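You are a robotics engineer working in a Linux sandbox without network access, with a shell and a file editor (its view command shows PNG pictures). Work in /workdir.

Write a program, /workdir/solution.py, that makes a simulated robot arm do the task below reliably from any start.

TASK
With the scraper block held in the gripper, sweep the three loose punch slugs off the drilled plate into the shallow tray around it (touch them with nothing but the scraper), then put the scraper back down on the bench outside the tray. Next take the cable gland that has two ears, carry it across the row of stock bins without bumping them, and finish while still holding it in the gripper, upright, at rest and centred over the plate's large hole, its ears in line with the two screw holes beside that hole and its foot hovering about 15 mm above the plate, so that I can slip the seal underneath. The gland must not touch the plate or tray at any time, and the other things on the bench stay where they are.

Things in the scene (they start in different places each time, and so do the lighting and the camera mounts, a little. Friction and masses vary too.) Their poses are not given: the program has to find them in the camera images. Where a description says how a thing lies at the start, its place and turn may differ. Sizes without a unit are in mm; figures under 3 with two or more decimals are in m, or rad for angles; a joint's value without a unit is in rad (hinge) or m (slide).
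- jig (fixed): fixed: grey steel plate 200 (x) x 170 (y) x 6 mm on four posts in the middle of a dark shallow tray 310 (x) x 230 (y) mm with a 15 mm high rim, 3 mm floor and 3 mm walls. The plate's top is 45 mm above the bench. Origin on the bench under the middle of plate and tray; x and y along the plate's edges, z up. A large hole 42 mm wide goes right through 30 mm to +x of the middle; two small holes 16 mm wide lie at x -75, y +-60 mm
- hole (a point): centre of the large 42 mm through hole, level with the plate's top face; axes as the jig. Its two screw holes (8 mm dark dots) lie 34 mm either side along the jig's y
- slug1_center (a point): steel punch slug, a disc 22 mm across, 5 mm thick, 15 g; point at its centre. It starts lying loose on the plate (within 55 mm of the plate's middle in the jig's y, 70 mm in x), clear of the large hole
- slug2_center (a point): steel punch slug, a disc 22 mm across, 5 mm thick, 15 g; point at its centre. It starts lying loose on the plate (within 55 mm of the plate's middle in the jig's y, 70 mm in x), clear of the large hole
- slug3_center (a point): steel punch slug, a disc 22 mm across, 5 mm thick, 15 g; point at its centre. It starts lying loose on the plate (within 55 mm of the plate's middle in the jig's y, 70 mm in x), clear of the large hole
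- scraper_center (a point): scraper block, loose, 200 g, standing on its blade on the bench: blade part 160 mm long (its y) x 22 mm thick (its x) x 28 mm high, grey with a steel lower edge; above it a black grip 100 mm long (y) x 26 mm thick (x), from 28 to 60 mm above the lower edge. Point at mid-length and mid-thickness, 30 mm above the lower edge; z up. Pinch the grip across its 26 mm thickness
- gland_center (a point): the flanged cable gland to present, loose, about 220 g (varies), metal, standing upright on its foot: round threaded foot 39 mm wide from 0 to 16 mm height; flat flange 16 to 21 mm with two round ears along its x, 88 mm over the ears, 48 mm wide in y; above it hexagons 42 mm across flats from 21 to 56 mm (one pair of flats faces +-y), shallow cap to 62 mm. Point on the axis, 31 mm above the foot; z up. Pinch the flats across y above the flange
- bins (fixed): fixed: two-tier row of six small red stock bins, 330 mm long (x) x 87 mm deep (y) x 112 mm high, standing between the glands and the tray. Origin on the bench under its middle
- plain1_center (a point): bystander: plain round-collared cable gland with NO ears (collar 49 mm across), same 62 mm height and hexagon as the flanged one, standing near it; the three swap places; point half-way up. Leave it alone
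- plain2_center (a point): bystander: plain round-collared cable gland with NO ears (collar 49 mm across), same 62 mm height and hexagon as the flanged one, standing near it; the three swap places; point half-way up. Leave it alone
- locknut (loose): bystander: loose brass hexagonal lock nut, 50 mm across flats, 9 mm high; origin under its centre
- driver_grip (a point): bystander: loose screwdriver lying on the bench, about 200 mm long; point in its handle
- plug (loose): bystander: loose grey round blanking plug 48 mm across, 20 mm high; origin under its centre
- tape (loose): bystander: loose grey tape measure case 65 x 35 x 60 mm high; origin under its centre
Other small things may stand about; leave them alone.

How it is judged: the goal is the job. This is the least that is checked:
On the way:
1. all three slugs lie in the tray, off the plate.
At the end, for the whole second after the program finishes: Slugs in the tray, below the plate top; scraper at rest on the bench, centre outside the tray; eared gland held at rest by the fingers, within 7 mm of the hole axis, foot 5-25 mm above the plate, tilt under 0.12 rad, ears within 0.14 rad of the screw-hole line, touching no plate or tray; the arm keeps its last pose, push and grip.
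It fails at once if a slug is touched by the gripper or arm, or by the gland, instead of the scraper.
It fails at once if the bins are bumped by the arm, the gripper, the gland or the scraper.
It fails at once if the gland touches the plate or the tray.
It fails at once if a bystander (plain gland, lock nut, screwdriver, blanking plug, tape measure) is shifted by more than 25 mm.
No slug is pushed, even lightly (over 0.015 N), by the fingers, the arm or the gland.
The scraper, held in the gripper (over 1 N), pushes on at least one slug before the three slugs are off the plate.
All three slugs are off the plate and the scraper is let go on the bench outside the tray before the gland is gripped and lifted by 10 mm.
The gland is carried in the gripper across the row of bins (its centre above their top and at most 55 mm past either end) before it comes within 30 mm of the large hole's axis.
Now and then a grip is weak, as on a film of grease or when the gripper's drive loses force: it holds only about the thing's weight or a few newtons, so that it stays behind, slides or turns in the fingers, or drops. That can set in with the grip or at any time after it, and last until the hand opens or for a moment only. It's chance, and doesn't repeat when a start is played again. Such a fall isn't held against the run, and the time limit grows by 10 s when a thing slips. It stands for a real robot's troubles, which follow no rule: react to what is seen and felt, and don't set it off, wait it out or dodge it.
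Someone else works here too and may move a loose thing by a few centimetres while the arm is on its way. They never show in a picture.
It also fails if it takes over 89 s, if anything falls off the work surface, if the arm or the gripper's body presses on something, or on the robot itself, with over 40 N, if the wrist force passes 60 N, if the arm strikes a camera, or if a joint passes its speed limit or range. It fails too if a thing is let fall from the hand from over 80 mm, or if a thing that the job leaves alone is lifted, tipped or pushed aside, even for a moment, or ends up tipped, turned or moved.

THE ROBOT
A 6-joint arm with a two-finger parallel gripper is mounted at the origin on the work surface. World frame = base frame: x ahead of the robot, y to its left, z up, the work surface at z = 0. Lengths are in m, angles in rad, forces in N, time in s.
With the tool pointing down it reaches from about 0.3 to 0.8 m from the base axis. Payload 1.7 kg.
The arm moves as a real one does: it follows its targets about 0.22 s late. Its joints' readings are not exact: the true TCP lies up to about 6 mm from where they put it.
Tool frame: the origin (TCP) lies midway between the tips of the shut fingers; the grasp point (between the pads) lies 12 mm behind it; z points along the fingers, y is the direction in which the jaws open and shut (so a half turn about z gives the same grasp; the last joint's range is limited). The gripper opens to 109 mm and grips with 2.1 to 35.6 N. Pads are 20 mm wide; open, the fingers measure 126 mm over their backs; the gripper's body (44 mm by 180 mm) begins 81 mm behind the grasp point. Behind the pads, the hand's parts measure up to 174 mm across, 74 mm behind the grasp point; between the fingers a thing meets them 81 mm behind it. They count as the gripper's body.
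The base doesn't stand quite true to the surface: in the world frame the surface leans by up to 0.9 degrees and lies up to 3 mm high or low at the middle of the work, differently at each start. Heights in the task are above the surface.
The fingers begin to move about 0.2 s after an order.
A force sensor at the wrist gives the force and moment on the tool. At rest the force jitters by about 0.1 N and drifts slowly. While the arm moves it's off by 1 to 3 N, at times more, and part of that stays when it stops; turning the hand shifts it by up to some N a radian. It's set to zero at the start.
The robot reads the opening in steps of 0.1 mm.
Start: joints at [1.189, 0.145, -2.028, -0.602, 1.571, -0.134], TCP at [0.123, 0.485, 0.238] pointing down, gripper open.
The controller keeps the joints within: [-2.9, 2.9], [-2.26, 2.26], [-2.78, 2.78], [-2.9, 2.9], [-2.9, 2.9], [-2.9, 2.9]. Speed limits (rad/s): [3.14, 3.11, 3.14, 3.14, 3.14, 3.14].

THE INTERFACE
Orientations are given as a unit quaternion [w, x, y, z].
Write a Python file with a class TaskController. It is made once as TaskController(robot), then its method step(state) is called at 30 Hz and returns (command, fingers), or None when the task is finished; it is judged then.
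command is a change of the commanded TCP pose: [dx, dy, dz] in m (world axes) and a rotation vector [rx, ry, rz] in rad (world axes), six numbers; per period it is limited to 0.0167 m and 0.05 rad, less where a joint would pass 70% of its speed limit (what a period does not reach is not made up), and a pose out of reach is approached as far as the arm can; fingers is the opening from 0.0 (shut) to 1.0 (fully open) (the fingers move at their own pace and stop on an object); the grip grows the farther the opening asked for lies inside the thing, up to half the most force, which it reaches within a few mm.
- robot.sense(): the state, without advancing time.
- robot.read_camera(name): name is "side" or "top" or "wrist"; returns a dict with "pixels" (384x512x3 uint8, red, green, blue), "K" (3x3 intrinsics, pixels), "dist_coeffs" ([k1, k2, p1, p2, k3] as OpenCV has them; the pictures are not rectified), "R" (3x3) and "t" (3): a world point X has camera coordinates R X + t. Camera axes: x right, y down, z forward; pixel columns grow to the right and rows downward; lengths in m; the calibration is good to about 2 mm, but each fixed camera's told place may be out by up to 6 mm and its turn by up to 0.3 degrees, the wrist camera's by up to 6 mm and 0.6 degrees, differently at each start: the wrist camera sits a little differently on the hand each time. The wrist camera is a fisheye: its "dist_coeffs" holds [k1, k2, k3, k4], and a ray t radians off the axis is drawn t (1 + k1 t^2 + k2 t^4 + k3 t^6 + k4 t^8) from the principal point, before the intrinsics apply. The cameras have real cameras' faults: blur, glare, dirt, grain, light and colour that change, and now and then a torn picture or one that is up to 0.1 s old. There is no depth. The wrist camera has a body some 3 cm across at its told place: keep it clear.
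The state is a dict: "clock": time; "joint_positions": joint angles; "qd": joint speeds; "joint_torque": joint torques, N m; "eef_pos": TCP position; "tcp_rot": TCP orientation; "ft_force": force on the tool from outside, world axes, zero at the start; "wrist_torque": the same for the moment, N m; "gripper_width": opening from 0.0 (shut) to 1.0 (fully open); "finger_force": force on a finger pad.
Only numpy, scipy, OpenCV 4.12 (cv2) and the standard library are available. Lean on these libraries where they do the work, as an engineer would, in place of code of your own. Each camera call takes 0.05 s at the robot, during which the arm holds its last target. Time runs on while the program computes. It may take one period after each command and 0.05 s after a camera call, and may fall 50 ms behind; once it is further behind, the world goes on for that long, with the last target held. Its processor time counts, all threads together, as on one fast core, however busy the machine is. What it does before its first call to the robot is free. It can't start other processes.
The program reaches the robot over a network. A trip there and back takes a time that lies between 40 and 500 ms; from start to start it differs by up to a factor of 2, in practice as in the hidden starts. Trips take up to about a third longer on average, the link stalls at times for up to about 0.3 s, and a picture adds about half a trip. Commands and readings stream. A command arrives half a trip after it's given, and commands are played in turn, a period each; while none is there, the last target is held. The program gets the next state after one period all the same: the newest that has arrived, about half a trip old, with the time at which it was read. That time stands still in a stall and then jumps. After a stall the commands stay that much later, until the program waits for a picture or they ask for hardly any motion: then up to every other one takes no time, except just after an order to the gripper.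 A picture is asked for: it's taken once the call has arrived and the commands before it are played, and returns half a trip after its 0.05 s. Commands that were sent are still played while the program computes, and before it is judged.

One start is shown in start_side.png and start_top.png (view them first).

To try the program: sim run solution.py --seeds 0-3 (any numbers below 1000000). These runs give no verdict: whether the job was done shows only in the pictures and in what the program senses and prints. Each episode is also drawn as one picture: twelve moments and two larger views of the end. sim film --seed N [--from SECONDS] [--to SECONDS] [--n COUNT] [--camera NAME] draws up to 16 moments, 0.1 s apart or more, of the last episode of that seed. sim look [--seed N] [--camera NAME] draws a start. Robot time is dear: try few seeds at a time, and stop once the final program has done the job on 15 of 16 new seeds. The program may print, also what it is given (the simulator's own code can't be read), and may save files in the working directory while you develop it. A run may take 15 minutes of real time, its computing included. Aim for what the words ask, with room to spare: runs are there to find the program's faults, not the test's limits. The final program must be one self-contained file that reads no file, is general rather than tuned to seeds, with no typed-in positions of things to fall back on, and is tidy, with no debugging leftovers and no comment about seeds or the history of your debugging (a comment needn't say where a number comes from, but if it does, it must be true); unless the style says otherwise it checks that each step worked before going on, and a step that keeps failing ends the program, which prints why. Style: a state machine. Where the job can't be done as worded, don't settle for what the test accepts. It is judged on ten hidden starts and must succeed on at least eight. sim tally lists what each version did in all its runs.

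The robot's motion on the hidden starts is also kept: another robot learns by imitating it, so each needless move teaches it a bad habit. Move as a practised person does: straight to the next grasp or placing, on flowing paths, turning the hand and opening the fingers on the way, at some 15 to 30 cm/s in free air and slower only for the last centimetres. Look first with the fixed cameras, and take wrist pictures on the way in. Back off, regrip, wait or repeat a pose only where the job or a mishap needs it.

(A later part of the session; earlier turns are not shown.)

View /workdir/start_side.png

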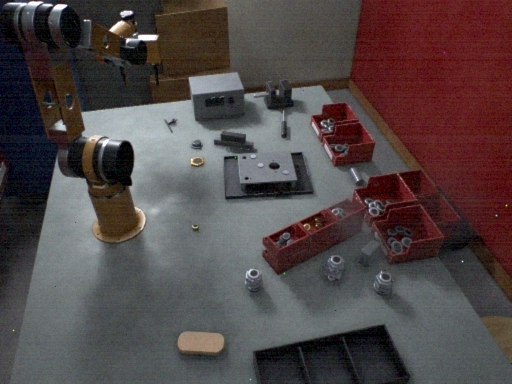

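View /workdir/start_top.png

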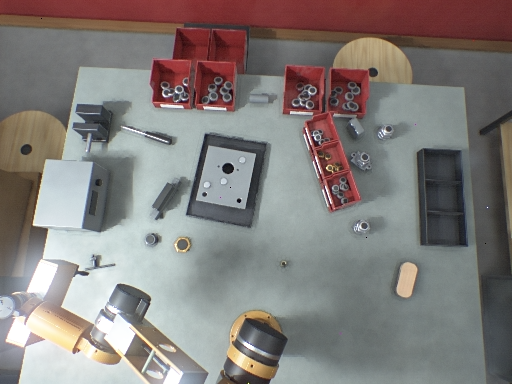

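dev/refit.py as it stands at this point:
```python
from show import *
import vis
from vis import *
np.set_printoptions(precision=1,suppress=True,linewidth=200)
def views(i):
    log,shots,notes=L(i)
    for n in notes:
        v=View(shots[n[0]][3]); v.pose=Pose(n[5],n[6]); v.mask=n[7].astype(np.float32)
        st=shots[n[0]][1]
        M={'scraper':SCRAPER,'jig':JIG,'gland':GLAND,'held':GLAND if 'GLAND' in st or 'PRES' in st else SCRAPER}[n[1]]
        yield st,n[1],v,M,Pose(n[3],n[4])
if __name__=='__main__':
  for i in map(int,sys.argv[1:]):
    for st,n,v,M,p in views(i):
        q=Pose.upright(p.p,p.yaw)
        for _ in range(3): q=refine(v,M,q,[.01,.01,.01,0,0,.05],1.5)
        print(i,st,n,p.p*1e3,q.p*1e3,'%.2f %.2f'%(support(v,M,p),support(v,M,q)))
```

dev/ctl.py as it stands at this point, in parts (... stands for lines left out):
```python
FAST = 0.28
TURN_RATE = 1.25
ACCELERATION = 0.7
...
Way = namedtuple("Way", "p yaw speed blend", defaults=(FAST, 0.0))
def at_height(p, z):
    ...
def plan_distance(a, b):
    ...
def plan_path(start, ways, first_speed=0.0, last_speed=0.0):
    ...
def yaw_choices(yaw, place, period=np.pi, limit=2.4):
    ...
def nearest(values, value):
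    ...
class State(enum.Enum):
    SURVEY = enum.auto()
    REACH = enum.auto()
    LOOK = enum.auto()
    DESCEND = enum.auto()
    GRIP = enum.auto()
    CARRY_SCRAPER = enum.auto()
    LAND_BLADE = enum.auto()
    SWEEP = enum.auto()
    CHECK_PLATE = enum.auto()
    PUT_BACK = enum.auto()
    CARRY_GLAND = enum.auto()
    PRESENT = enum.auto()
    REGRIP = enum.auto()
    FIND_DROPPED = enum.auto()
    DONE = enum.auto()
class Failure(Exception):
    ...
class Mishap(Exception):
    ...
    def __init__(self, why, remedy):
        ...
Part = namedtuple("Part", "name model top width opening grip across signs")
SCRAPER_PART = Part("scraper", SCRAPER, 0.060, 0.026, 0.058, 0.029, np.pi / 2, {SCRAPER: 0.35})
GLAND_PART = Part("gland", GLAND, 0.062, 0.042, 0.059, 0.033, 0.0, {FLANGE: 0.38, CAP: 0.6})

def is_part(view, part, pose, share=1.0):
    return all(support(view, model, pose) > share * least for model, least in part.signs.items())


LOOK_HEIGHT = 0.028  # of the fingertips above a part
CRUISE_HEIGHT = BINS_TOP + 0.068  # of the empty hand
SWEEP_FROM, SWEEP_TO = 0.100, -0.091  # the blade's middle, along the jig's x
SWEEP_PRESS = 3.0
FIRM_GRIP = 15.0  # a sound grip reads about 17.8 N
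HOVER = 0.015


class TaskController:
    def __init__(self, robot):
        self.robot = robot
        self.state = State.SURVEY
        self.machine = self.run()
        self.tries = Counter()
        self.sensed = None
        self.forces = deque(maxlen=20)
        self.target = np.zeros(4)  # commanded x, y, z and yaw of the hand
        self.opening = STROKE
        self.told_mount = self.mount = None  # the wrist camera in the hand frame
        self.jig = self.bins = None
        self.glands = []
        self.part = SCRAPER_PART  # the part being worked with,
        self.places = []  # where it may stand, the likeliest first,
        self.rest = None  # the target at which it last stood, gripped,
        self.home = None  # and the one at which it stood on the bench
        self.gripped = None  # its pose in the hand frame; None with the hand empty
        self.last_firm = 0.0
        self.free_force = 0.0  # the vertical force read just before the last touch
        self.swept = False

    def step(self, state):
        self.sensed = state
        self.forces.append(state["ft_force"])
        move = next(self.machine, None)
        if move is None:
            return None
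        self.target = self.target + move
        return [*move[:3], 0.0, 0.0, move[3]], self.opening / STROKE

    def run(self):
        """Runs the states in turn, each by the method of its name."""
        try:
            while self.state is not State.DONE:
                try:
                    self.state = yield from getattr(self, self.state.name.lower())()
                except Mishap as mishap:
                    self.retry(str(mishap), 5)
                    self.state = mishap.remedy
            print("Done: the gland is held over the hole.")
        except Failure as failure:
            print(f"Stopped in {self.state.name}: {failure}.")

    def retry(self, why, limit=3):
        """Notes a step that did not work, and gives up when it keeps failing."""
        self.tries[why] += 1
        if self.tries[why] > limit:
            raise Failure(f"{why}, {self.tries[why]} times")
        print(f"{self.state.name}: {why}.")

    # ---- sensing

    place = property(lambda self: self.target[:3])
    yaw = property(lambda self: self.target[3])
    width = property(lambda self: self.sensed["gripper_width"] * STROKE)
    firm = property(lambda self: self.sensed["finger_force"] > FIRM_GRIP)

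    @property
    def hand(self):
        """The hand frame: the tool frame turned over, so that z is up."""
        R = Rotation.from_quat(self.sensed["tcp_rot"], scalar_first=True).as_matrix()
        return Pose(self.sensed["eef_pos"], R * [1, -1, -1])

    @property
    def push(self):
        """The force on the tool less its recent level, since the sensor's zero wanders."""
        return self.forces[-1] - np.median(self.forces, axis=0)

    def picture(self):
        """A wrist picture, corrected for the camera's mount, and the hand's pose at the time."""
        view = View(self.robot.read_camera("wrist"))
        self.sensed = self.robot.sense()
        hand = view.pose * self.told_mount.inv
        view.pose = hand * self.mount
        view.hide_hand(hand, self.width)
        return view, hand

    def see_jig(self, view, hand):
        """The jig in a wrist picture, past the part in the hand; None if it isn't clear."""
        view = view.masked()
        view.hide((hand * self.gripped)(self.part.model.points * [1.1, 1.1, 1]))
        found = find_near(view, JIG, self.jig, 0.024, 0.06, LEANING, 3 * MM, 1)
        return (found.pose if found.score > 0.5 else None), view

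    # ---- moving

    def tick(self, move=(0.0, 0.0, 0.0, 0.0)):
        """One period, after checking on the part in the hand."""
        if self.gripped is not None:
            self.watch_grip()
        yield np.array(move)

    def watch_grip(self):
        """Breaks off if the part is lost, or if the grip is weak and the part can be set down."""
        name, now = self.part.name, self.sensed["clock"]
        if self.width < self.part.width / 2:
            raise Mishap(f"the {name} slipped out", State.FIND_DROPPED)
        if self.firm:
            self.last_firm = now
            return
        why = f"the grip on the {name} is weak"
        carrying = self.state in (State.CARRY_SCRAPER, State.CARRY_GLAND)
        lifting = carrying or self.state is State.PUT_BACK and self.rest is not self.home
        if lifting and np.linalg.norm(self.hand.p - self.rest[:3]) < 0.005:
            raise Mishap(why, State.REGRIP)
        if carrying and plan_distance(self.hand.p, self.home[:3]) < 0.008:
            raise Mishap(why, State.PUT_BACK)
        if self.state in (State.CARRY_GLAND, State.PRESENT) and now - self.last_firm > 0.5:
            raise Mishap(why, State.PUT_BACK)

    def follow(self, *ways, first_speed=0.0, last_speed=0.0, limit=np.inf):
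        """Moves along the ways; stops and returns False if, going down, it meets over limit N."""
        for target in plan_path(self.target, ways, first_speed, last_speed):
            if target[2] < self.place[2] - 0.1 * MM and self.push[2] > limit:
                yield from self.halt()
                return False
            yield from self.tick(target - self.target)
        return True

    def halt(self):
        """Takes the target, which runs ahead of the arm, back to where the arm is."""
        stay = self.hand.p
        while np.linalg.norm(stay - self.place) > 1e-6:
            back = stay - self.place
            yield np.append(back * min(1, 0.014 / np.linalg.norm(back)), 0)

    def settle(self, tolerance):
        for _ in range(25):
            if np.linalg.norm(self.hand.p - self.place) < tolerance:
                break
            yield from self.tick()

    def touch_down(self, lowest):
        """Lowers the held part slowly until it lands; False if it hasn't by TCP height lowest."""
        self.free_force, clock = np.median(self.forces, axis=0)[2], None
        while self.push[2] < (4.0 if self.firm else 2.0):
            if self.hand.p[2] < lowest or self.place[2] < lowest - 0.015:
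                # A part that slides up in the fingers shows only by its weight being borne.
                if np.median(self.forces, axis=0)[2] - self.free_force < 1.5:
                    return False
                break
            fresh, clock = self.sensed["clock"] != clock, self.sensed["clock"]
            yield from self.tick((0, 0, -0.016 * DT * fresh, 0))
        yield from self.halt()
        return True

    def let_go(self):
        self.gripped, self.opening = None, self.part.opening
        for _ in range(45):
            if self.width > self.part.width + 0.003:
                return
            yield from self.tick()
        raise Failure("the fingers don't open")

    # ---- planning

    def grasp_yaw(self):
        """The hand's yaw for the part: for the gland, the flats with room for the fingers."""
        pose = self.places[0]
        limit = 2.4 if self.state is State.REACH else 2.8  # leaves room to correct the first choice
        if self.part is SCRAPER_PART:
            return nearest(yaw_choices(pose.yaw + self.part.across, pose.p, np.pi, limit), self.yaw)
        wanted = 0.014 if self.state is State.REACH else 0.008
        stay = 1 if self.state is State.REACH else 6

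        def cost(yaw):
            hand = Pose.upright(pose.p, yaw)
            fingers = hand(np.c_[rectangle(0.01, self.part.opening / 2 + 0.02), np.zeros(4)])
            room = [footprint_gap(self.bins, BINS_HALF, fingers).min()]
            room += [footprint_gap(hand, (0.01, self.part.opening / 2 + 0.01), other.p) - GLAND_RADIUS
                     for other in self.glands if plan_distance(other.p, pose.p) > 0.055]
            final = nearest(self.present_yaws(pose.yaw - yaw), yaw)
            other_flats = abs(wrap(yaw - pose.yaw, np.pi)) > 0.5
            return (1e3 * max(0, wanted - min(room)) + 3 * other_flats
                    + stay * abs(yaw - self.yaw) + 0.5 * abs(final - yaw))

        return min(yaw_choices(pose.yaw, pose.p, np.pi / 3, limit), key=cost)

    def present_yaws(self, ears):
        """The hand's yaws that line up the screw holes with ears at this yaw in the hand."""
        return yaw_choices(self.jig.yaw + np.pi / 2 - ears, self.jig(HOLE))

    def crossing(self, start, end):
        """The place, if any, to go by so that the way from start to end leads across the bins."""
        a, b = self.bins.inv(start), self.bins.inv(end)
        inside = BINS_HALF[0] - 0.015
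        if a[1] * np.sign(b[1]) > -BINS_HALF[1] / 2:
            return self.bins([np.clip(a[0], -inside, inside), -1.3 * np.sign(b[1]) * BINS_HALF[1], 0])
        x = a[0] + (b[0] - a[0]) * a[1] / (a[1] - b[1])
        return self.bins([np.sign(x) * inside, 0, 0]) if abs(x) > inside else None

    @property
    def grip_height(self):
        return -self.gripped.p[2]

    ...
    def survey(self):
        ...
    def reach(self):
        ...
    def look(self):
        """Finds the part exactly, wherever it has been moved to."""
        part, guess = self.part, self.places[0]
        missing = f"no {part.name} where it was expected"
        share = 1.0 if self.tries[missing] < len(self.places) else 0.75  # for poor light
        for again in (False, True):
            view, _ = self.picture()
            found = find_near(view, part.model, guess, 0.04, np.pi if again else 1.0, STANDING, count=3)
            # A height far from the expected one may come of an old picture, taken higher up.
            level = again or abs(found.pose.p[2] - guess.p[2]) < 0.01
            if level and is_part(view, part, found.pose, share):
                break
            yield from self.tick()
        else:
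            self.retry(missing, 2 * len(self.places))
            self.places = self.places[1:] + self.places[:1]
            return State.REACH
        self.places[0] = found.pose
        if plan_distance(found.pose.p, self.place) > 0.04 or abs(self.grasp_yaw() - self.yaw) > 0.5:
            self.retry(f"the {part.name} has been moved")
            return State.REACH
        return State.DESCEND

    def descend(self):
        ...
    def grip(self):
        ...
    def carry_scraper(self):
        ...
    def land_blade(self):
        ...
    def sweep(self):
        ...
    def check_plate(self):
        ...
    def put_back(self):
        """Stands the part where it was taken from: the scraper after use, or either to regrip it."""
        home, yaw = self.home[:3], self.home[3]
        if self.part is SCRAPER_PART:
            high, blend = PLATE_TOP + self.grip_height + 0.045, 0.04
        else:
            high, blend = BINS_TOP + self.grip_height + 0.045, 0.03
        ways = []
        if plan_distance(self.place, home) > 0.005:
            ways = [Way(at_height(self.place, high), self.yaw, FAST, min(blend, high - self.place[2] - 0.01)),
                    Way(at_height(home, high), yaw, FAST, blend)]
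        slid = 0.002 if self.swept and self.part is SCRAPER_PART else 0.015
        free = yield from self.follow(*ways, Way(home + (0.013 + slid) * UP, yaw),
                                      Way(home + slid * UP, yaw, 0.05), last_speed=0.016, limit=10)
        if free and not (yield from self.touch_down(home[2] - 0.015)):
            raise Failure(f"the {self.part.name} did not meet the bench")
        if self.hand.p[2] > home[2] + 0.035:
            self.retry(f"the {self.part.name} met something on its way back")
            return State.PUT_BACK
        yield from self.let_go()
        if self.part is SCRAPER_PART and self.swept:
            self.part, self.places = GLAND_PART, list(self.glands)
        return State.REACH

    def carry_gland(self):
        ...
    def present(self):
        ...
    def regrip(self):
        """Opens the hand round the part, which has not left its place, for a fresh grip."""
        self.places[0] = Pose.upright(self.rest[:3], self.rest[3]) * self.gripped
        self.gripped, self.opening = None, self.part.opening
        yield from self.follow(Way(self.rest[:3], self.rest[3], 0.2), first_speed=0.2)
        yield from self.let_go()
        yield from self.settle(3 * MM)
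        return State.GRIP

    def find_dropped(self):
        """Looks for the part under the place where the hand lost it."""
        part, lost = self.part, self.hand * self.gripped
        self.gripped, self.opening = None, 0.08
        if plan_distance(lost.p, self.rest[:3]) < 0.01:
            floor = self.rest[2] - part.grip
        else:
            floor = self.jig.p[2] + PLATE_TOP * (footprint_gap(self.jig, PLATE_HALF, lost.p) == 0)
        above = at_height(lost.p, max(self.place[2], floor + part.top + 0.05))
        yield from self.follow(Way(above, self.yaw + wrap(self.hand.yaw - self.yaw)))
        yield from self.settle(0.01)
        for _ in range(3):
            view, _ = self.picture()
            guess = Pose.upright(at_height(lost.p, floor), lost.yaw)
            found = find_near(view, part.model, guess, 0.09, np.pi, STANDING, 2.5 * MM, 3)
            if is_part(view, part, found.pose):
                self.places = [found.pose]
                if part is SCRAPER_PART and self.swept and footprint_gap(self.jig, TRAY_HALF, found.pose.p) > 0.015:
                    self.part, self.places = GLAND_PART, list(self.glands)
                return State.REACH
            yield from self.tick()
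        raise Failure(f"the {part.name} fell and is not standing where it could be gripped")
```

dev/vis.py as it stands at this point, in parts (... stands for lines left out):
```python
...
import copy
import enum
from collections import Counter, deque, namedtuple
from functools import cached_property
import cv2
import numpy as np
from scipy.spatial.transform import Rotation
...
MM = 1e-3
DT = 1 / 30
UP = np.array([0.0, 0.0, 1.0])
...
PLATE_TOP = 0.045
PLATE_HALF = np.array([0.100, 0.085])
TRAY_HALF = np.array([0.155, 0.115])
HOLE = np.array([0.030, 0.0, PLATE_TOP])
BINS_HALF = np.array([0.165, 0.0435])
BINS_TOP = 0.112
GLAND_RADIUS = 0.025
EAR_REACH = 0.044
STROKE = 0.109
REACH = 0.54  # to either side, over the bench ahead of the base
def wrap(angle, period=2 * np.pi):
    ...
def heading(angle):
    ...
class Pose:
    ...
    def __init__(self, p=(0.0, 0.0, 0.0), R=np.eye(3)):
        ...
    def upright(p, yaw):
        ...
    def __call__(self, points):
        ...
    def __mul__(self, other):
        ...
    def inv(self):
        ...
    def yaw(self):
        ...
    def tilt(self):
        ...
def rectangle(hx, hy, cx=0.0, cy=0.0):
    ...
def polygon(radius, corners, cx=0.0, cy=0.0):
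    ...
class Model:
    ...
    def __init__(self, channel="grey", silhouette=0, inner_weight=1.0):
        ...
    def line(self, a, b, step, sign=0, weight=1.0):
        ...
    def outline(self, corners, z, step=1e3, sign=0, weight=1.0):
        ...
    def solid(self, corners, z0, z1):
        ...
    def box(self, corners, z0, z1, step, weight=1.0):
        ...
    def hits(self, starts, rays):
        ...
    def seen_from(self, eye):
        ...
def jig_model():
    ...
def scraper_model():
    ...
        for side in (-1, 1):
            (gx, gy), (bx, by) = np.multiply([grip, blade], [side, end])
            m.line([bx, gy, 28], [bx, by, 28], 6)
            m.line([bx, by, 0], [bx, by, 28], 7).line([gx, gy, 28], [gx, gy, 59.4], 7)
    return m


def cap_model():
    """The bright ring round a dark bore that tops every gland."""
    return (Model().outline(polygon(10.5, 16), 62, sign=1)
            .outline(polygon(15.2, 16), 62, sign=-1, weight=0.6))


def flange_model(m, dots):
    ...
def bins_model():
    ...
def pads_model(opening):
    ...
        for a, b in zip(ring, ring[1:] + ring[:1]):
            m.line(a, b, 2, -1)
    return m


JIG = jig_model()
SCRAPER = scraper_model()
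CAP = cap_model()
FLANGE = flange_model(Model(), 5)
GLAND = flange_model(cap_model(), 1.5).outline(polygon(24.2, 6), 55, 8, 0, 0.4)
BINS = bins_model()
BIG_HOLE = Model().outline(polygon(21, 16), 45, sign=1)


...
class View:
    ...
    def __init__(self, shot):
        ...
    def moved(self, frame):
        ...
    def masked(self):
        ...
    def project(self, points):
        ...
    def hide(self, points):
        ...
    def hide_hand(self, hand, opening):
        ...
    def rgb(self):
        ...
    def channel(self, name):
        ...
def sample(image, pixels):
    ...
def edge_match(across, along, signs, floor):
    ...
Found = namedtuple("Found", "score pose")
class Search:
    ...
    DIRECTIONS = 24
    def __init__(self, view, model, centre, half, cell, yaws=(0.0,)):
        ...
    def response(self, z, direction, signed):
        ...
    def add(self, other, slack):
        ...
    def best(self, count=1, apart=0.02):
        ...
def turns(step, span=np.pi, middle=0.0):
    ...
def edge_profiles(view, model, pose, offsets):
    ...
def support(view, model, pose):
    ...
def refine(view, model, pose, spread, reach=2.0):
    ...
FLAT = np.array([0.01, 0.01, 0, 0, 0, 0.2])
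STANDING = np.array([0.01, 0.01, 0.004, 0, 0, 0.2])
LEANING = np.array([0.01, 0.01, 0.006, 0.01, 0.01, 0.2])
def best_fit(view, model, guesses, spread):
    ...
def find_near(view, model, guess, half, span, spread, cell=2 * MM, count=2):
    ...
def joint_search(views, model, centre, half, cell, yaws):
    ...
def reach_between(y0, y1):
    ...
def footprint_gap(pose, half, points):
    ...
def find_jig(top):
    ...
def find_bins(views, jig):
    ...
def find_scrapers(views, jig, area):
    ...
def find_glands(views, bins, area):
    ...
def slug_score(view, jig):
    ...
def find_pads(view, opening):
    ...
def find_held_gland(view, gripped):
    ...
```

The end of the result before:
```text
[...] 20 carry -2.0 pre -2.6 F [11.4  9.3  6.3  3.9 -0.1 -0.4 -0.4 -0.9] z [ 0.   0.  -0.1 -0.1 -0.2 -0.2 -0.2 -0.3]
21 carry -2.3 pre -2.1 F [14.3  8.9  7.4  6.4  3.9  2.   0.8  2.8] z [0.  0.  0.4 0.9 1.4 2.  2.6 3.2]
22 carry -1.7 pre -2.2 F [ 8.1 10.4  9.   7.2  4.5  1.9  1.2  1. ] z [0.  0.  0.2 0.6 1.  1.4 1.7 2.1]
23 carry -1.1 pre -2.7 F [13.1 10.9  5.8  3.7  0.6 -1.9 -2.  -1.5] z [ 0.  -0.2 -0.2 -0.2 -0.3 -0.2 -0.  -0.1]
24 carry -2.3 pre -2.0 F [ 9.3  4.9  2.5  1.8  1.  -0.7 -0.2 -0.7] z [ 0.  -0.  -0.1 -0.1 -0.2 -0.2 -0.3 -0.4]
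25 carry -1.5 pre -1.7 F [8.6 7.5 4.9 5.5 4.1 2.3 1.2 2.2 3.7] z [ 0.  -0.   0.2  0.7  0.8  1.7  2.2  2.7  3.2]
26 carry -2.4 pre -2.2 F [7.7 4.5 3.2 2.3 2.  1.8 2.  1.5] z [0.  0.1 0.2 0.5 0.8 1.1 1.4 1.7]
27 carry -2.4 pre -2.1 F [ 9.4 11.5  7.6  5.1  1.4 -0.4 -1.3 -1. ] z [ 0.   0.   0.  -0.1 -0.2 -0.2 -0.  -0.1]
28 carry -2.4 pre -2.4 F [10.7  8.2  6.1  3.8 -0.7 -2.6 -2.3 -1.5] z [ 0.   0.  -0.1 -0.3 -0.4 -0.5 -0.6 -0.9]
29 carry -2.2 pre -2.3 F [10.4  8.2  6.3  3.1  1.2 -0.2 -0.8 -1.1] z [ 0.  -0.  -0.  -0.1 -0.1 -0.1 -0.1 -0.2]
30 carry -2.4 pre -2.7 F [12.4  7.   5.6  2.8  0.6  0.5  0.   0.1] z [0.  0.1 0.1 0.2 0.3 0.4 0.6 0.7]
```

```bash
cd /workdir/dev; python3 - <<'E'
s=open('ctl.py').read()
def R(a,b):
    global s
    assert s.count(a)>=1,a
    s=s.replace(a,b)
R("SWEEP_PRESS = 3.0","SWEEP_PRESS = 4.5  # N"); R("0.100, -0.091","0.100, -0.089")
R("high, blend = PLATE_TOP + self.grip_height + 0.045, 0.04","high, blend = PLATE_TOP + self.grip_height + 0.052, 0.035")
R('''        if self.part is SCRAPER_PART and self.swept:
            self.part, self.places = GLAND_PART, list(self.glands)
        return State.REACH
''','''        return self.turn_to_gland() if self.part is SCRAPER_PART and self.swept else State.REACH
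''')
R('''    @property
    def grip_height''','''    def turn_to_gland(self):
        self.part, self.places = GLAND_PART, list(self.glands)
        return State.REACH

    @property
    def grip_height''')
s=s[:s.index('    def find_dropped')]+'''    def find_dropped(self):
        """Looks for the part where it last stood, or else under the place where it was lost."""
        part, lost = self.part, self.hand * self.gripped
        stayed = plan_distance(lost.p, self.rest[:3]) < 0.04
        self.places = [self.rest_pose]
        self.gripped, self.opening = None, part.opening
        if stayed:
            yield from self.reach()
        else:
            on_plate = footprint_gap(self.jig, PLATE_HALF, lost.p) == 0
            floor = self.jig.p[2] + PLATE_TOP * on_plate
            self.places = [Pose.upright(at_height(lost.p, floor), lost.yaw)]
            above = at_height(lost.p, max(self.place[2], floor + part.top + 0.06))
            yield from self.follow(Way(above, self.yaw))
        guess = self.places[0]
        half, span = (0.03, 1.0) if stayed else (0.1, np.pi)
        for _ in range(3):
            view, _ = self.picture()
            found = find_near(view, part.model, guess, half, span, STANDING, 2.5 * MM, 3)
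            if part is SCRAPER_PART:
                fallen = find_near(view, FALLEN_SCRAPER, guess, half + 0.04, 2 * np.pi, FLAT, 3 * MM)
                best = max(found, fallen, key=lambda f: f.score)
                outside = footprint_gap(self.jig, TRAY_HALF, best.pose.p) > 0.015
                if self.swept and outside and best.score > 0.4:
                    print("The scraper fell after use; it is left on the bench outside the tray.")
                    return self.turn_to_gland()
                if best is fallen and best.score > 0.4:
                    raise Failure("the scraper has fallen over, and can't be gripped as it lies")
            if is_part(view, part, found.pose):
                self.places = [found.pose]
                return State.DESCEND if stayed and self.lined_up() else State.REACH
            yield from self.tick()
        raise Failure(f"the {part.name} fell and is not standing where it could be gripped")
'''
R('''        if plan_distance(found.pose.p, self.place) > 0.04 or abs(self.grasp_yaw() - self.yaw) > 0.5:
''','''        if not self.lined_up():
''')
R('''    def present_yaws''','''    def lined_up(self):
        """Whether the hand can go down to the part from where it is."""
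        near = plan_distance(self.places[0].p, self.place) < 0.045
        return near and abs(self.grasp_yaw() - self.yaw) < 0.5

    def present_yaws''')
R("self.places[0] = Pose.upright(self.rest[:3], self.rest[3]) * self.gripped","self.places[0] = self.rest_pose")
R('''    @property
    def grip_height''','''    @property
    def rest_pose(self):
        """Where the held part last stood."""
        return Pose.upright(self.rest[:3], self.rest[3]) * self.gripped

    @property
    def grip_height''')
open('ctl.py','w').write(s)
s=open('vis.py').read()
R('def cap_model','''def fallen_scraper_model():
    """The scraper lying on its side, blade towards +x."""
    m = Model().solid(rectangle(16, 49.4, -14), 0, 25).solid(rectangle(14, 79.4, 16), 0, 24)
    for x, y, z in ((-30, 49.4, 25), (30, 79.4, 24)):
        m.line([x, -y, z], [x, y, z], 8).line([x, -y, 0], [x, y, 0], 8, 0, 0.3)
        for end in (-1, 1):
            m.line([x, y * end, z], [2, y * end, z], 5, 0, 2)
    return m.line([2, -79.4, 24], [2, 79.4, 24], 8)


def cap_model''')
R("CAP = cap_model()","FALLEN_SCRAPER = fallen_scraper_model()\nCAP = cap_model()")
open('vis.py','w').write(s)
E
python3 - <<'E'
from refit import *
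for i in (31,28,16,21,30,17):
    for st,n,v,M,p in views(i):
        if n=='scraper':
            g=Pose.upright([*p.p[:2],0.045*(p.p[2]>.02)],p.yaw); f=find_near(v,FALLEN_SCRAPER,g,.07,2*np.pi,FLAT,.003); print(i,st,'%.2f fallen %.2f'%(support(v,M,p),f.score))
E
cat vis.py ctl.py > ../solution.py; cat ../solution.py | awk 'length>105{print FILENAME": "NR": "length}'; sed -n '/-- paths/,$p' ../solution.py
```

```text
31 LOOK 0.49 fallen 0.40
31 FIND_DROPPED 0.37 fallen 0.77
31 LOOK 0.49 fallen 0.64
31 LOOK 0.56 fallen 0.56
31 LOOK 0.55 fallen 0.62
31 LOOK 0.51 fallen 0.60
28 LOOK 0.60 fallen 0.44
28 FIND_DROPPED 0.65 fallen 0.54
28 LOOK 0.59 fallen 0.55
28 FIND_DROPPED 0.45 fallen 0.53
28 LOOK 0.33 fallen 0.40
28 LOOK 0.33 fallen 0.37
28 LOOK 0.31 fallen 0.40
28 LOOK 0.38 fallen 0.44
28 LOOK 0.43 fallen 0.45
28 LOOK 0.49 fallen 0.41
16 LOOK 0.43 fallen 0.33
21 LOOK 0.53 fallen 0.30
30 LOOK 0.52 fallen 0.34
30 LOOK 0.57 fallen 0.53
17 LOOK 0.60 fallen 0.36
-: 945: 109
-: 1074: 110
-: 1096: 109
# ---------------------------------------------------------------- paths

FAST = 0.28
TURN_RATE = 1.25
ACCELERATION = 0.7

# A path runs to p and yaw at up to speed, and rounds that corner over up to blend.
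Way = namedtuple("Way", "p yaw speed blend", defaults=(FAST, 0.0))


def at_height(p, z):
    return np.array([p[0], p[1], z])


def plan_distance(a, b):
    return np.linalg.norm(np.subtract(a, b)[..., :2], axis=-1)


def plan_path(start, ways, first_speed=0.0, last_speed=0.0):
    """The targets (x, y, z, yaw), one per period, of a flowing move along the ways."""
    knots = np.array([[*start, ways[0].speed]] + [[*w.p, w.yaw, w.speed] for w in ways])
    lengths = np.linalg.norm(np.diff(knots[:, :3], axis=0), axis=1) + 1e-9
    blends = np.array([0.0] + [max(w.blend, 0.0) for w in ways[:-1]] + [0.0])
    shrink = np.minimum(1, lengths / (blends[:-1] + blends[1:] + 1e-9))
    u = np.linspace(0, 1, 40)[:, None]
    pieces, begin = [], knots[0]
    for i in range(1, len(knots)):
        corner = knots[i]
        end = corner + (knots[i - 1] - corner) * blends[i] * shrink[i - 1] / lengths[i - 1]
        end[4] = begin[4] = corner[4]
        pieces.append(begin + (end - begin) * u)
        begin = corner.copy()
        if blends[i]:
            begin += (knots[i + 1] - corner) * blends[i] * shrink[i] / lengths[i]
            begin[4] = knots[i + 1, 4]
            pieces.append(end * (1 - u) ** 2 + 2 * corner * u * (1 - u) + begin * u ** 2)
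    curve = np.vstack(pieces)
    scale = [1, 1, 1, 0.1]  # a turn counts as the arc it draws 0.1 m from the axis
    arc = np.r_[0, np.linalg.norm(np.diff(curve[:, :4], axis=0) * scale, axis=1).cumsum()]
    if arc[-1] < 1e-5:
        return curve[-1:, :4]
    even, ds = np.linspace(0, arc[-1], max(12, int(arc[-1] / 0.002)), retstep=True)
    curve = np.transpose([np.interp(even, arc, column) for column in curve.T])
    slope = np.gradient(curve[:, :4], ds, axis=0)
    bend = np.linalg.norm(np.gradient(slope * scale, ds, axis=0), axis=1)
    speed = np.min([curve[:, 4] / (np.linalg.norm(slope[:, :3], axis=1) + 1e-9),
                    TURN_RATE / (np.abs(slope[:, 3]) + 1e-9),
                    np.sqrt(1.5 * ACCELERATION / (bend + 1e-9))], axis=0)
    speed[0], speed[-1] = min(speed[0], first_speed), min(speed[-1], last_speed)
    gain = 2 * ACCELERATION * even
    squared = np.minimum(np.minimum.accumulate(speed ** 2 - gain) + gain,
                         np.minimum.accumulate((speed ** 2 + gain)[::-1])[::-1] - gain)
    speed = np.sqrt(np.maximum(squared, 0))
    times = np.r_[0, (2 * ds / (speed[1:] + speed[:-1])).cumsum()]
    ticks = np.linspace(0, times[-1], int(np.ceil(times[-1] / DT)) + 1)[1:]
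    return np.transpose([np.interp(ticks, times, column) for column in curve[:, :4].T])


def yaw_choices(yaw, place, period=np.pi, limit=2.4):
    """The yaws of the hand, a period apart, that keep the last joint within limit at a place."""
    outward = np.arctan2(place[1], place[0]) - 0.13
    yaws = outward + wrap(yaw - outward, period) + period * np.arange(-3, 4)
    return yaws[np.abs(yaws - outward) < limit]


def nearest(values, value):
    return values[np.argmin(np.abs(values - value))]


# ---------------------------------------------------------------- the job

class State(enum.Enum):
    SURVEY = enum.auto()
    REACH = enum.auto()
    LOOK = enum.auto()
    DESCEND = enum.auto()
    GRIP = enum.auto()
    CARRY_SCRAPER = enum.auto()
    LAND_BLADE = enum.auto()
    SWEEP = enum.auto()
    CHECK_PLATE = enum.auto()
    PUT_BACK = enum.auto()
    CARRY_GLAND = enum.auto()
    PRESENT = enum.auto()
    REGRIP = enum.auto()
    FIND_DROPPED = enum.auto()
    DONE = enum.auto()


class Failure(Exception):
    """The job can't go on."""


class Mishap(Exception):
    """Breaks off the running state for the one that puts things right."""

    def __init__(self, why, remedy):
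        super().__init__(why)
        self.remedy = remedy


# width: across the faces pinched; opening: of the fingers on the way in; grip: height of the
# TCP above the part's underside; across: yaw of the hand in the part's frame; signs: the least
# support that each of its marks has in a close wrist picture.
Part = namedtuple("Part", "name model top width opening grip across signs")
SCRAPER_PART = Part("scraper", SCRAPER, 0.060, 0.026, 0.058, 0.029, np.pi / 2, {SCRAPER: 0.35})
GLAND_PART = Part("gland", GLAND, 0.062, 0.042, 0.059, 0.033, 0.0, {FLANGE: 0.38, CAP: 0.6})


def is_part(view, part, pose, share=1.0):
    return all(support(view, model, pose) > share * least for model, least in part.signs.items())


LOOK_HEIGHT = 0.028  # of the fingertips above a part
CRUISE_HEIGHT = BINS_TOP + 0.068  # of the empty hand
SWEEP_FROM, SWEEP_TO = 0.100, -0.089  # the blade's middle, along the jig's x
SWEEP_PRESS = 4.5  # N
FIRM_GRIP = 15.0  # a sound grip reads about 17.8 N
HOVER = 0.015


class TaskController:
    def __init__(self, robot):
        self.robot = robot
        self.state = State.SURVEY
        self.machine = self.run()
        self.tries = Counter()
        self.sensed = None
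        self.forces = deque(maxlen=20)
        self.target = np.zeros(4)  # commanded x, y, z and yaw of the hand
        self.opening = STROKE
        self.told_mount = self.mount = None  # the wrist camera in the hand frame
        self.jig = self.bins = None
        self.glands = []
        self.part = SCRAPER_PART  # the part being worked with,
        self.places = []  # where it may stand, the likeliest first,
        self.rest = None  # the target at which it last stood, gripped,
        self.home = None  # and the one at which it stood on the bench
        self.gripped = None  # its pose in the hand frame; None with the hand empty
        self.last_firm = 0.0
        self.free_force = 0.0  # the vertical force read just before the last touch
        self.swept = False

    def step(self, state):
        self.sensed = state
        self.forces.append(state["ft_force"])
        move = next(self.machine, None)
        if move is None:
            return None
        self.target = self.target + move
        return [*move[:3], 0.0, 0.0, move[3]], self.opening / STROKE

    def run(self):
        """Runs the states in turn, each by the method of its name."""
        try:
            while self.state is not State.DONE:
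                try:
                    self.state = yield from getattr(self, self.state.name.lower())()
                except Mishap as mishap:
                    self.retry(str(mishap), 5)
                    self.state = mishap.remedy
            print("Done: the gland is held over the hole.")
        except Failure as failure:
            print(f"Stopped in {self.state.name}: {failure}.")

    def retry(self, why, limit=3):
        """Notes a step that did not work, and gives up when it keeps failing."""
        self.tries[why] += 1
        if self.tries[why] > limit:
            raise Failure(f"{why}, {self.tries[why]} times")
        print(f"{self.state.name}: {why}.")

    # ---- sensing

    place = property(lambda self: self.target[:3])
    yaw = property(lambda self: self.target[3])
    width = property(lambda self: self.sensed["gripper_width"] * STROKE)
    firm = property(lambda self: self.sensed["finger_force"] > FIRM_GRIP)

    @property
    def hand(self):
        """The hand frame: the tool frame turned over, so that z is up."""
        R = Rotation.from_quat(self.sensed["tcp_rot"], scalar_first=True).as_matrix()
        return Pose(self.sensed["eef_pos"], R * [1, -1, -1])

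    @property
    def push(self):
        """The force on the tool less its recent level, since the sensor's zero wanders."""
        return self.forces[-1] - np.median(self.forces, axis=0)

    def picture(self):
        """A wrist picture, corrected for the camera's mount, and the hand's pose at the time."""
        view = View(self.robot.read_camera("wrist"))
        self.sensed = self.robot.sense()
        hand = view.pose * self.told_mount.inv
        view.pose = hand * self.mount
        view.hide_hand(hand, self.width)
        return view, hand

    def see_jig(self, view, hand):
        """The jig in a wrist picture, past the part in the hand; None if it isn't clear."""
        view = view.masked()
        view.hide((hand * self.gripped)(self.part.model.points * [1.1, 1.1, 1]))
        found = find_near(view, JIG, self.jig, 0.024, 0.06, LEANING, 3 * MM, 1)
        return (found.pose if found.score > 0.5 else None), view

    # ---- moving

    def tick(self, move=(0.0, 0.0, 0.0, 0.0)):
        """One period, after checking on the part in the hand."""
        if self.gripped is not None:
            self.watch_grip()
        yield np.array(move)

    def watch_grip(self):
        """Breaks off if the part is lost, or if the grip is weak and the part can be set down."""
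        name, now = self.part.name, self.sensed["clock"]
        if self.width < self.part.width / 2:
            raise Mishap(f"the {name} slipped out", State.FIND_DROPPED)
        if self.firm:
            self.last_firm = now
            return
        why = f"the grip on the {name} is weak"
        carrying = self.state in (State.CARRY_SCRAPER, State.CARRY_GLAND)
        lifting = carrying or self.state is State.PUT_BACK and self.rest is not self.home
        if lifting and np.linalg.norm(self.hand.p - self.rest[:3]) < 0.005:
            raise Mishap(why, State.REGRIP)
        if carrying and plan_distance(self.hand.p, self.home[:3]) < 0.008:
            raise Mishap(why, State.PUT_BACK)
        if self.state in (State.CARRY_GLAND, State.PRESENT) and now - self.last_firm > 0.5:
            raise Mishap(why, State.PUT_BACK)

    def follow(self, *ways, first_speed=0.0, last_speed=0.0, limit=np.inf):
        """Moves along the ways; stops and returns False if, going down, it meets over limit N."""
        for target in plan_path(self.target, ways, first_speed, last_speed):
            if target[2] < self.place[2] - 0.1 * MM and self.push[2] > limit:
                yield from self.halt()
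                return False
            yield from self.tick(target - self.target)
        return True

    def halt(self):
        """Takes the target, which runs ahead of the arm, back to where the arm is."""
        stay = self.hand.p
        while np.linalg.norm(stay - self.place) > 1e-6:
            back = stay - self.place
            yield np.append(back * min(1, 0.014 / np.linalg.norm(back)), 0)

    def settle(self, tolerance):
        for _ in range(25):
            if np.linalg.norm(self.hand.p - self.place) < tolerance:
                break
            yield from self.tick()

    def touch_down(self, lowest):
        """Lowers the held part slowly until it lands; False if it hasn't by TCP height lowest."""
        self.free_force, clock = np.median(self.forces, axis=0)[2], None
        while self.push[2] < (4.0 if self.firm else 2.0):
            if self.hand.p[2] < lowest or self.place[2] < lowest - 0.015:
                # A part that slides up in the fingers shows only by its weight being borne.
                if np.median(self.forces, axis=0)[2] - self.free_force < 1.5:
                    return False
                break
            fresh, clock = self.sensed["clock"] != clock, self.sensed["clock"]
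            yield from self.tick((0, 0, -0.016 * DT * fresh, 0))
        yield from self.halt()
        return True

    def let_go(self):
        self.gripped, self.opening = None, self.part.opening
        for _ in range(45):
            if self.width > self.part.width + 0.003:
                return
            yield from self.tick()
        raise Failure("the fingers don't open")

    # ---- planning

    def grasp_yaw(self):
        """The hand's yaw for the part: for the gland, the flats with room for the fingers."""
        pose = self.places[0]
        limit = 2.4 if self.state is State.REACH else 2.8  # leaves room to correct the first choice
        if self.part is SCRAPER_PART:
            return nearest(yaw_choices(pose.yaw + self.part.across, pose.p, np.pi, limit), self.yaw)
        wanted = 0.014 if self.state is State.REACH else 0.008
        stay = 1 if self.state is State.REACH else 6

        def cost(yaw):
            hand = Pose.upright(pose.p, yaw)
            fingers = hand(np.c_[rectangle(0.01, self.part.opening / 2 + 0.02), np.zeros(4)])
            room = [footprint_gap(self.bins, BINS_HALF, fingers).min()]
            room += [footprint_gap(hand, (0.01, self.part.opening / 2 + 0.01), other.p) - GLAND_RADIUS
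                     for other in self.glands if plan_distance(other.p, pose.p) > 0.055]
            final = nearest(self.present_yaws(pose.yaw - yaw), yaw)
            other_flats = abs(wrap(yaw - pose.yaw, np.pi)) > 0.5
            return (1e3 * max(0, wanted - min(room)) + 3 * other_flats
                    + stay * abs(yaw - self.yaw) + 0.5 * abs(final - yaw))

        return min(yaw_choices(pose.yaw, pose.p, np.pi / 3, limit), key=cost)

    def lined_up(self):
        """Whether the hand can go down to the part from where it is."""
        near = plan_distance(self.places[0].p, self.place) < 0.045
        return near and abs(self.grasp_yaw() - self.yaw) < 0.5

    def present_yaws(self, ears):
        """The hand's yaws that line up the screw holes with ears at this yaw in the hand."""
        return yaw_choices(self.jig.yaw + np.pi / 2 - ears, self.jig(HOLE))

    def crossing(self, start, end):
        """The place, if any, to go by so that the way from start to end leads across the bins."""
        a, b = self.bins.inv(start), self.bins.inv(end)
        inside = BINS_HALF[0] - 0.015
        if a[1] * np.sign(b[1]) > -BINS_HALF[1] / 2:
            return self.bins([np.clip(a[0], -inside, inside), -1.3 * np.sign(b[1]) * BINS_HALF[1], 0])
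        x = a[0] + (b[0] - a[0]) * a[1] / (a[1] - b[1])
        return self.bins([np.sign(x) * inside, 0, 0]) if abs(x) > inside else None

    def turn_to_gland(self):
        self.part, self.places = GLAND_PART, list(self.glands)
        return State.REACH

    @property
    def rest_pose(self):
        """Where the held part last stood."""
        return Pose.upright(self.rest[:3], self.rest[3]) * self.gripped

    @property
    def grip_height(self):
        return -self.gripped.p[2]

    # ---- states

    def survey(self):
        """Finds everything with the fixed cameras, and measures the wrist camera's mount."""
        views = [View(self.robot.read_camera(name)) for name in ("top", "side")]
        wrist = View(self.robot.read_camera("wrist"))
        self.sensed = self.robot.sense()
        self.target = np.append(self.hand.p, self.hand.yaw)
        wrist = wrist.moved(self.hand.inv)
        pads, jig = find_pads(wrist, self.width), find_jig(views[0])
        bins = find_bins(views, jig.pose)
        middle = jig.pose.p[1]
        away = np.sign(middle - bins.pose.p[1])
        scrapers = find_scrapers(views, jig.pose, reach_between(middle + away * 0.08, away * REACH))
        glands = find_glands(views, bins.pose, reach_between(middle - away * 0.08, -away * REACH))
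        seen = {"finger pads": pads.score > 0.5, "jig": jig.score > 0.7, "bins": bins.score > 0.4,
                "scraper": scrapers, "glands": glands}
        if not all(seen.values()):
            self.retry("can't see the " + ", ".join(name for name in seen if not seen[name]))
            yield from self.tick()
            return State.SURVEY
        self.told_mount, self.mount = wrist.pose, pads.pose.inv * wrist.pose
        self.jig, self.bins = jig.pose, bins.pose
        self.places = [f.pose for f in scrapers]
        self.glands = [f.pose for f in glands]
        return State.REACH

    def reach(self):
        """Takes the open hand to just above the part."""
        self.opening = self.part.opening
        pose, yaw = self.places[0], self.grasp_yaw()
        look = pose.p + (self.part.top + LOOK_HEIGHT) * UP
        if plan_distance(look, self.place) < 0.03 and abs(yaw - self.yaw) < 0.4:
            high = max(look[2], self.place[2])
            ways = [Way(at_height(self.place, high), self.yaw, FAST, 0.015),
                    Way(at_height(look, (high + look[2]) / 2), yaw, FAST, 0.02)]
        else:
            high = max(CRUISE_HEIGHT, look[2] + 0.04)
            low = 0.08 if footprint_gap(self.bins, BINS_HALF, self.place) > 0.2 else BINS_TOP + 0.015
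            ways = [Way(at_height(self.place, high), self.yaw, FAST, high - low)] * int(self.place[2] < high)
            ways += [Way(at_height(look, high), yaw, FAST, 0.055),
                     Way(look + 0.025 * UP, yaw, FAST)]
        yield from self.follow(*ways, Way(look, yaw, 0.11), last_speed=0.05)
        return State.LOOK

    def look(self):
        """Finds the part exactly, wherever it has been moved to."""
        part, guess = self.part, self.places[0]
        missing = f"no {part.name} where it was expected"
        share = 1.0 if self.tries[missing] < len(self.places) else 0.75  # for poor light
        for again in (False, True):
            view, _ = self.picture()
            found = find_near(view, part.model, guess, 0.04, np.pi if again else 1.0, STANDING, count=3)
            # A height far from the expected one may come of an old picture, taken higher up.
            level = again or abs(found.pose.p[2] - guess.p[2]) < 0.01
            if level and is_part(view, part, found.pose, share):
                break
            yield from self.tick()
        else:
            self.retry(missing, 2 * len(self.places))
            self.places = self.places[1:] + self.places[:1]
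            return State.REACH
        self.places[0] = found.pose
        if not self.lined_up():
            self.retry(f"the {part.name} has been moved")
            return State.REACH
        return State.DESCEND

    def descend(self):
        part, pose, yaw = self.part, self.places[0], self.grasp_yaw()
        if (yield from self.follow(Way(pose.p + (part.top + 0.014) * UP, yaw, 0.12, 0.008),
                                   Way(pose.p + part.grip * UP, yaw, 0.1), first_speed=0.05, limit=8)):
            return State.GRIP
        self.retry(f"the fingers met something on the way down to the {part.name}")
        return State.REACH

    def grip(self):
        part, self.opening = self.part, 0.0
        for _ in range(45):
            yield from self.tick()
            if self.firm and self.width < part.width + 0.002 or self.width < part.width - 0.006:
                break
        if abs(self.width - part.width) > 0.002:
            self.retry(f"the fingers did not close squarely on the {part.name}")
            yield from self.let_go()
            return State.REACH
        self.rest = np.append(self.hand.p, self.yaw)
        if footprint_gap(self.jig, TRAY_HALF, self.place) > 0:
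            self.home = self.rest
        turn = np.round((self.places[0].yaw - self.yaw) / (np.pi / 6)) * np.pi / 6
        self.gripped = Pose.upright((0, 0, -part.grip), turn)
        if part is GLAND_PART:
            return State.CARRY_GLAND
        return State.PUT_BACK if self.swept else State.CARRY_SCRAPER

    def carry_scraper(self):
        """Takes the blade to just above the plate's far edge."""
        edge = self.jig([SWEEP_FROM, 0, PLATE_TOP + self.grip_height])
        yaw = nearest(yaw_choices(self.jig.yaw + np.pi / 2, edge), self.yaw)
        high = edge[2] + 0.05
        blend = min(0.045, high - self.place[2] - 0.02)
        yield from self.follow(Way(at_height(self.place, high), self.yaw, FAST, blend),
                               Way(at_height(edge, high), yaw, FAST, 0.025),
                               Way(edge + 0.024 * UP, yaw, 0.1), last_speed=0.03, limit=10)
        return State.LAND_BLADE

    def land_blade(self):
        jig, _ = self.see_jig(*self.picture())
        if jig is None:
            self.retry("can't see the plate")
            yield from self.tick()
            return State.LAND_BLADE
        # What the fixed cameras had wrong about the jig, they had wrong about the rest too.
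        shift = Pose(jig.p - self.jig.p)
        self.jig, self.bins = jig, shift * self.bins
        self.glands = [shift * gland for gland in self.glands]
        # How far the blade hangs below the TCP: as seen, and as a level bench would have it.
        hang = (self.grip_height + self.home[2] - jig.p[2]) / 2
        edge = jig([SWEEP_FROM, 0, PLATE_TOP + hang])
        yaw = self.yaw + wrap(jig.yaw + np.pi / 2 - self.yaw, np.pi)
        free = yield from self.follow(Way(edge + 0.013 * UP, yaw, 0.08, 0.004),
                                      Way(edge + 0.005 * UP, yaw, 0.04),
                                      first_speed=0.03, last_speed=0.016, limit=6)
        self.free_force = np.median(self.forces, axis=0)[2]
        if free and not (yield from self.touch_down(edge[2] - 0.012)):
            self.retry("the blade did not meet the plate")
            return State.CARRY_SCRAPER
        return State.SWEEP

    def sweep(self):
        """Draws the blade along the plate, pressing lightly; backs off if a slug jams in a hole."""
        end = at_height(self.jig([SWEEP_TO, 0, PLATE_TOP]), self.place[2])
        backwards, last = heading(self.jig.yaw), self.target
        for i, target in enumerate(plan_path(self.target, [Way(end, self.yaw, 0.1)])):
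            if self.push @ backwards > 12:
                self.retry("the blade jammed")
                yield from self.halt()
                yield from self.follow(Way(self.place + 0.012 * backwards, self.yaw, 0.06))
                return State.SWEEP
            move, last = target - last, target
            excess = self.forces[-1][2] - self.free_force - SWEEP_PRESS
            if i * DT > 0.5:  # until then the force still shows the landing
                move[2] = np.clip(0.8 * excess, -3, 5) * MM * DT
            yield from self.tick(move)
        yield from self.settle(0.012)
        return State.CHECK_PLATE

    def check_plate(self):
        jig, view = self.see_jig(*self.picture())
        self.rest = np.append(at_height(self.place, self.hand.p[2]), self.yaw)
        yield from self.tick()
        if jig is None:
            self.retry("can't see the plate")
            return State.CHECK_PLATE
        self.swept = slug_score(view, jig) < 0.33
        if not self.swept:
            self.retry("a slug is still on the plate")
        return State.PUT_BACK if self.swept else State.CARRY_SCRAPER

    def put_back(self):
        """Stands the part where it was taken from: the scraper after use, or either to regrip it."""
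        home, yaw = self.home[:3], self.home[3]
        if self.part is SCRAPER_PART:
            high, blend = PLATE_TOP + self.grip_height + 0.052, 0.035
        else:
            high, blend = BINS_TOP + self.grip_height + 0.045, 0.03
        ways = []
        if plan_distance(self.place, home) > 0.005:
            ways = [Way(at_height(self.place, high), self.yaw, FAST, min(blend, high - self.place[2] - 0.01)),
                    Way(at_height(home, high), yaw, FAST, blend)]
        slid = 0.002 if self.swept and self.part is SCRAPER_PART else 0.015
        free = yield from self.follow(*ways, Way(home + (0.013 + slid) * UP, yaw),
                                      Way(home + slid * UP, yaw, 0.05), last_speed=0.016, limit=10)
        if free and not (yield from self.touch_down(home[2] - 0.015)):
            raise Failure(f"the {self.part.name} did not meet the bench")
        if self.hand.p[2] > home[2] + 0.035:
            self.retry(f"the {self.part.name} met something on its way back")
            return State.PUT_BACK
        yield from self.let_go()
        return self.turn_to_gland() if self.part is SCRAPER_PART and self.swept else State.REACH

    def carry_gland(self):
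        """Lifts the gland straight up, takes it across the bins and brings it in over the hole."""
        over = self.jig(HOLE) + (self.grip_height + 0.04) * UP
        yaw = nearest(self.present_yaws(self.gripped.yaw), self.yaw)
        high = BINS_TOP + self.grip_height + 0.045
        ways = [Way(at_height(self.place, high), self.yaw, FAST, 0.04)]
        via = self.crossing(self.place, over)
        if via is not None:
            share = plan_distance(via, self.place) / plan_distance(over, self.place)
            ways.append(Way(at_height(via, high), self.yaw + min(share, 0.5) * (yaw - self.yaw), FAST, 0.04))
        line = np.linspace([*ways[-1].p, ways[-1].yaw], [*at_height(over, high), yaw], 50)
        near = footprint_gap(self.bins, BINS_HALF, line[:, :3]) < EAR_REACH + 0.04
        past = line[np.flatnonzero(near)[-1] if near.any() else -1]
        ways += [Way(past[:3], past[3], FAST, 0.04), Way(over + 0.012 * UP, yaw, FAST, 0.012)]
        yield from self.follow(*ways, Way(over, yaw, 0.1), last_speed=0.04)
        return State.PRESENT

    def present(self):
        """Sees gland and hole in one picture and closes the gap, until none is left."""
        view, hand = self.picture()
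        held = find_held_gland(view.moved(hand.inv), self.gripped)
        jig, _ = self.see_jig(view, hand)
        yield from self.tick()
        if jig is None or held.score < 0.4:
            self.retry("can't see both the gland and the hole", 5)
            if self.tries["can't see both the gland and the hole"] % 3:
                return State.PRESENT
        if held.score < 0.4 or held.pose.tilt > 0.075 or held.pose.p[2] < self.gripped.p[2] - 0.014:
            raise Mishap("the gland has shifted in the fingers", State.PUT_BACK)
        if jig is None:
            return State.PRESENT
        gland = hand * held.pose
        goal = hand.p + jig(HOLE) + HOVER * UP - gland.p
        turn = wrap(jig.yaw + np.pi / 2 - gland.yaw, np.pi)
        gap = goal - self.place
        if np.hypot(*gap[:2]) > 2.5 * MM or abs(gap[2]) > 4 * MM or abs(turn) > 0.05:
            yaw = self.yaw + wrap(hand.yaw + turn - self.yaw)
            yield from self.follow(Way(goal, yaw, 0.08), first_speed=0.03)
        elif self.firm and np.abs(self.sensed["qd"]).max() < 0.015:
            return State.DONE
        self.tries["aim"] += 1
        if self.tries["aim"] > 12:
            raise Failure("the gland won't stay over the hole")
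        yield from self.settle(1.2 * MM)
        return State.PRESENT

    def regrip(self):
        """Opens the hand round the part, which has not left its place, for a fresh grip."""
        self.places[0] = self.rest_pose
        self.gripped, self.opening = None, self.part.opening
        yield from self.follow(Way(self.rest[:3], self.rest[3], 0.2), first_speed=0.2)
        yield from self.let_go()
        yield from self.settle(3 * MM)
        return State.GRIP

    def find_dropped(self):
        """Looks for the part where it last stood, or else under the place where it was lost."""
        part, lost = self.part, self.hand * self.gripped
        stayed = plan_distance(lost.p, self.rest[:3]) < 0.04
        self.places = [self.rest_pose]
        self.gripped, self.opening = None, part.opening
        if stayed:
            yield from self.reach()
        else:
            on_plate = footprint_gap(self.jig, PLATE_HALF, lost.p) == 0
            floor = self.jig.p[2] + PLATE_TOP * on_plate
            self.places = [Pose.upright(at_height(lost.p, floor), lost.yaw)]
            above = at_height(lost.p, max(self.place[2], floor + part.top + 0.06))
            yield from self.follow(Way(above, self.yaw))
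        guess = self.places[0]
        half, span = (0.03, 1.0) if stayed else (0.1, np.pi)
        for _ in range(3):
            view, _ = self.picture()
            found = find_near(view, part.model, guess, half, span, STANDING, 2.5 * MM, 3)
            if part is SCRAPER_PART:
                fallen = find_near(view, FALLEN_SCRAPER, guess, half + 0.04, 2 * np.pi, FLAT, 3 * MM)
                best = max(found, fallen, key=lambda f: f.score)
                outside = footprint_gap(self.jig, TRAY_HALF, best.pose.p) > 0.015
                if self.swept and outside and best.score > 0.4:
                    print("The scraper fell after use; it is left on the bench outside the tray.")
                    return self.turn_to_gland()
                if best is fallen and best.score > 0.4:
                    raise Failure("the scraper has fallen over, and can't be gripped as it lies")
            if is_part(view, part, found.pose):
                self.places = [found.pose]
                return State.DESCEND if stayed and self.lined_up() else State.REACH
            yield from self.tick()
        raise Failure(f"the {part.name} fell and is not standing where it could be gripped")
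```

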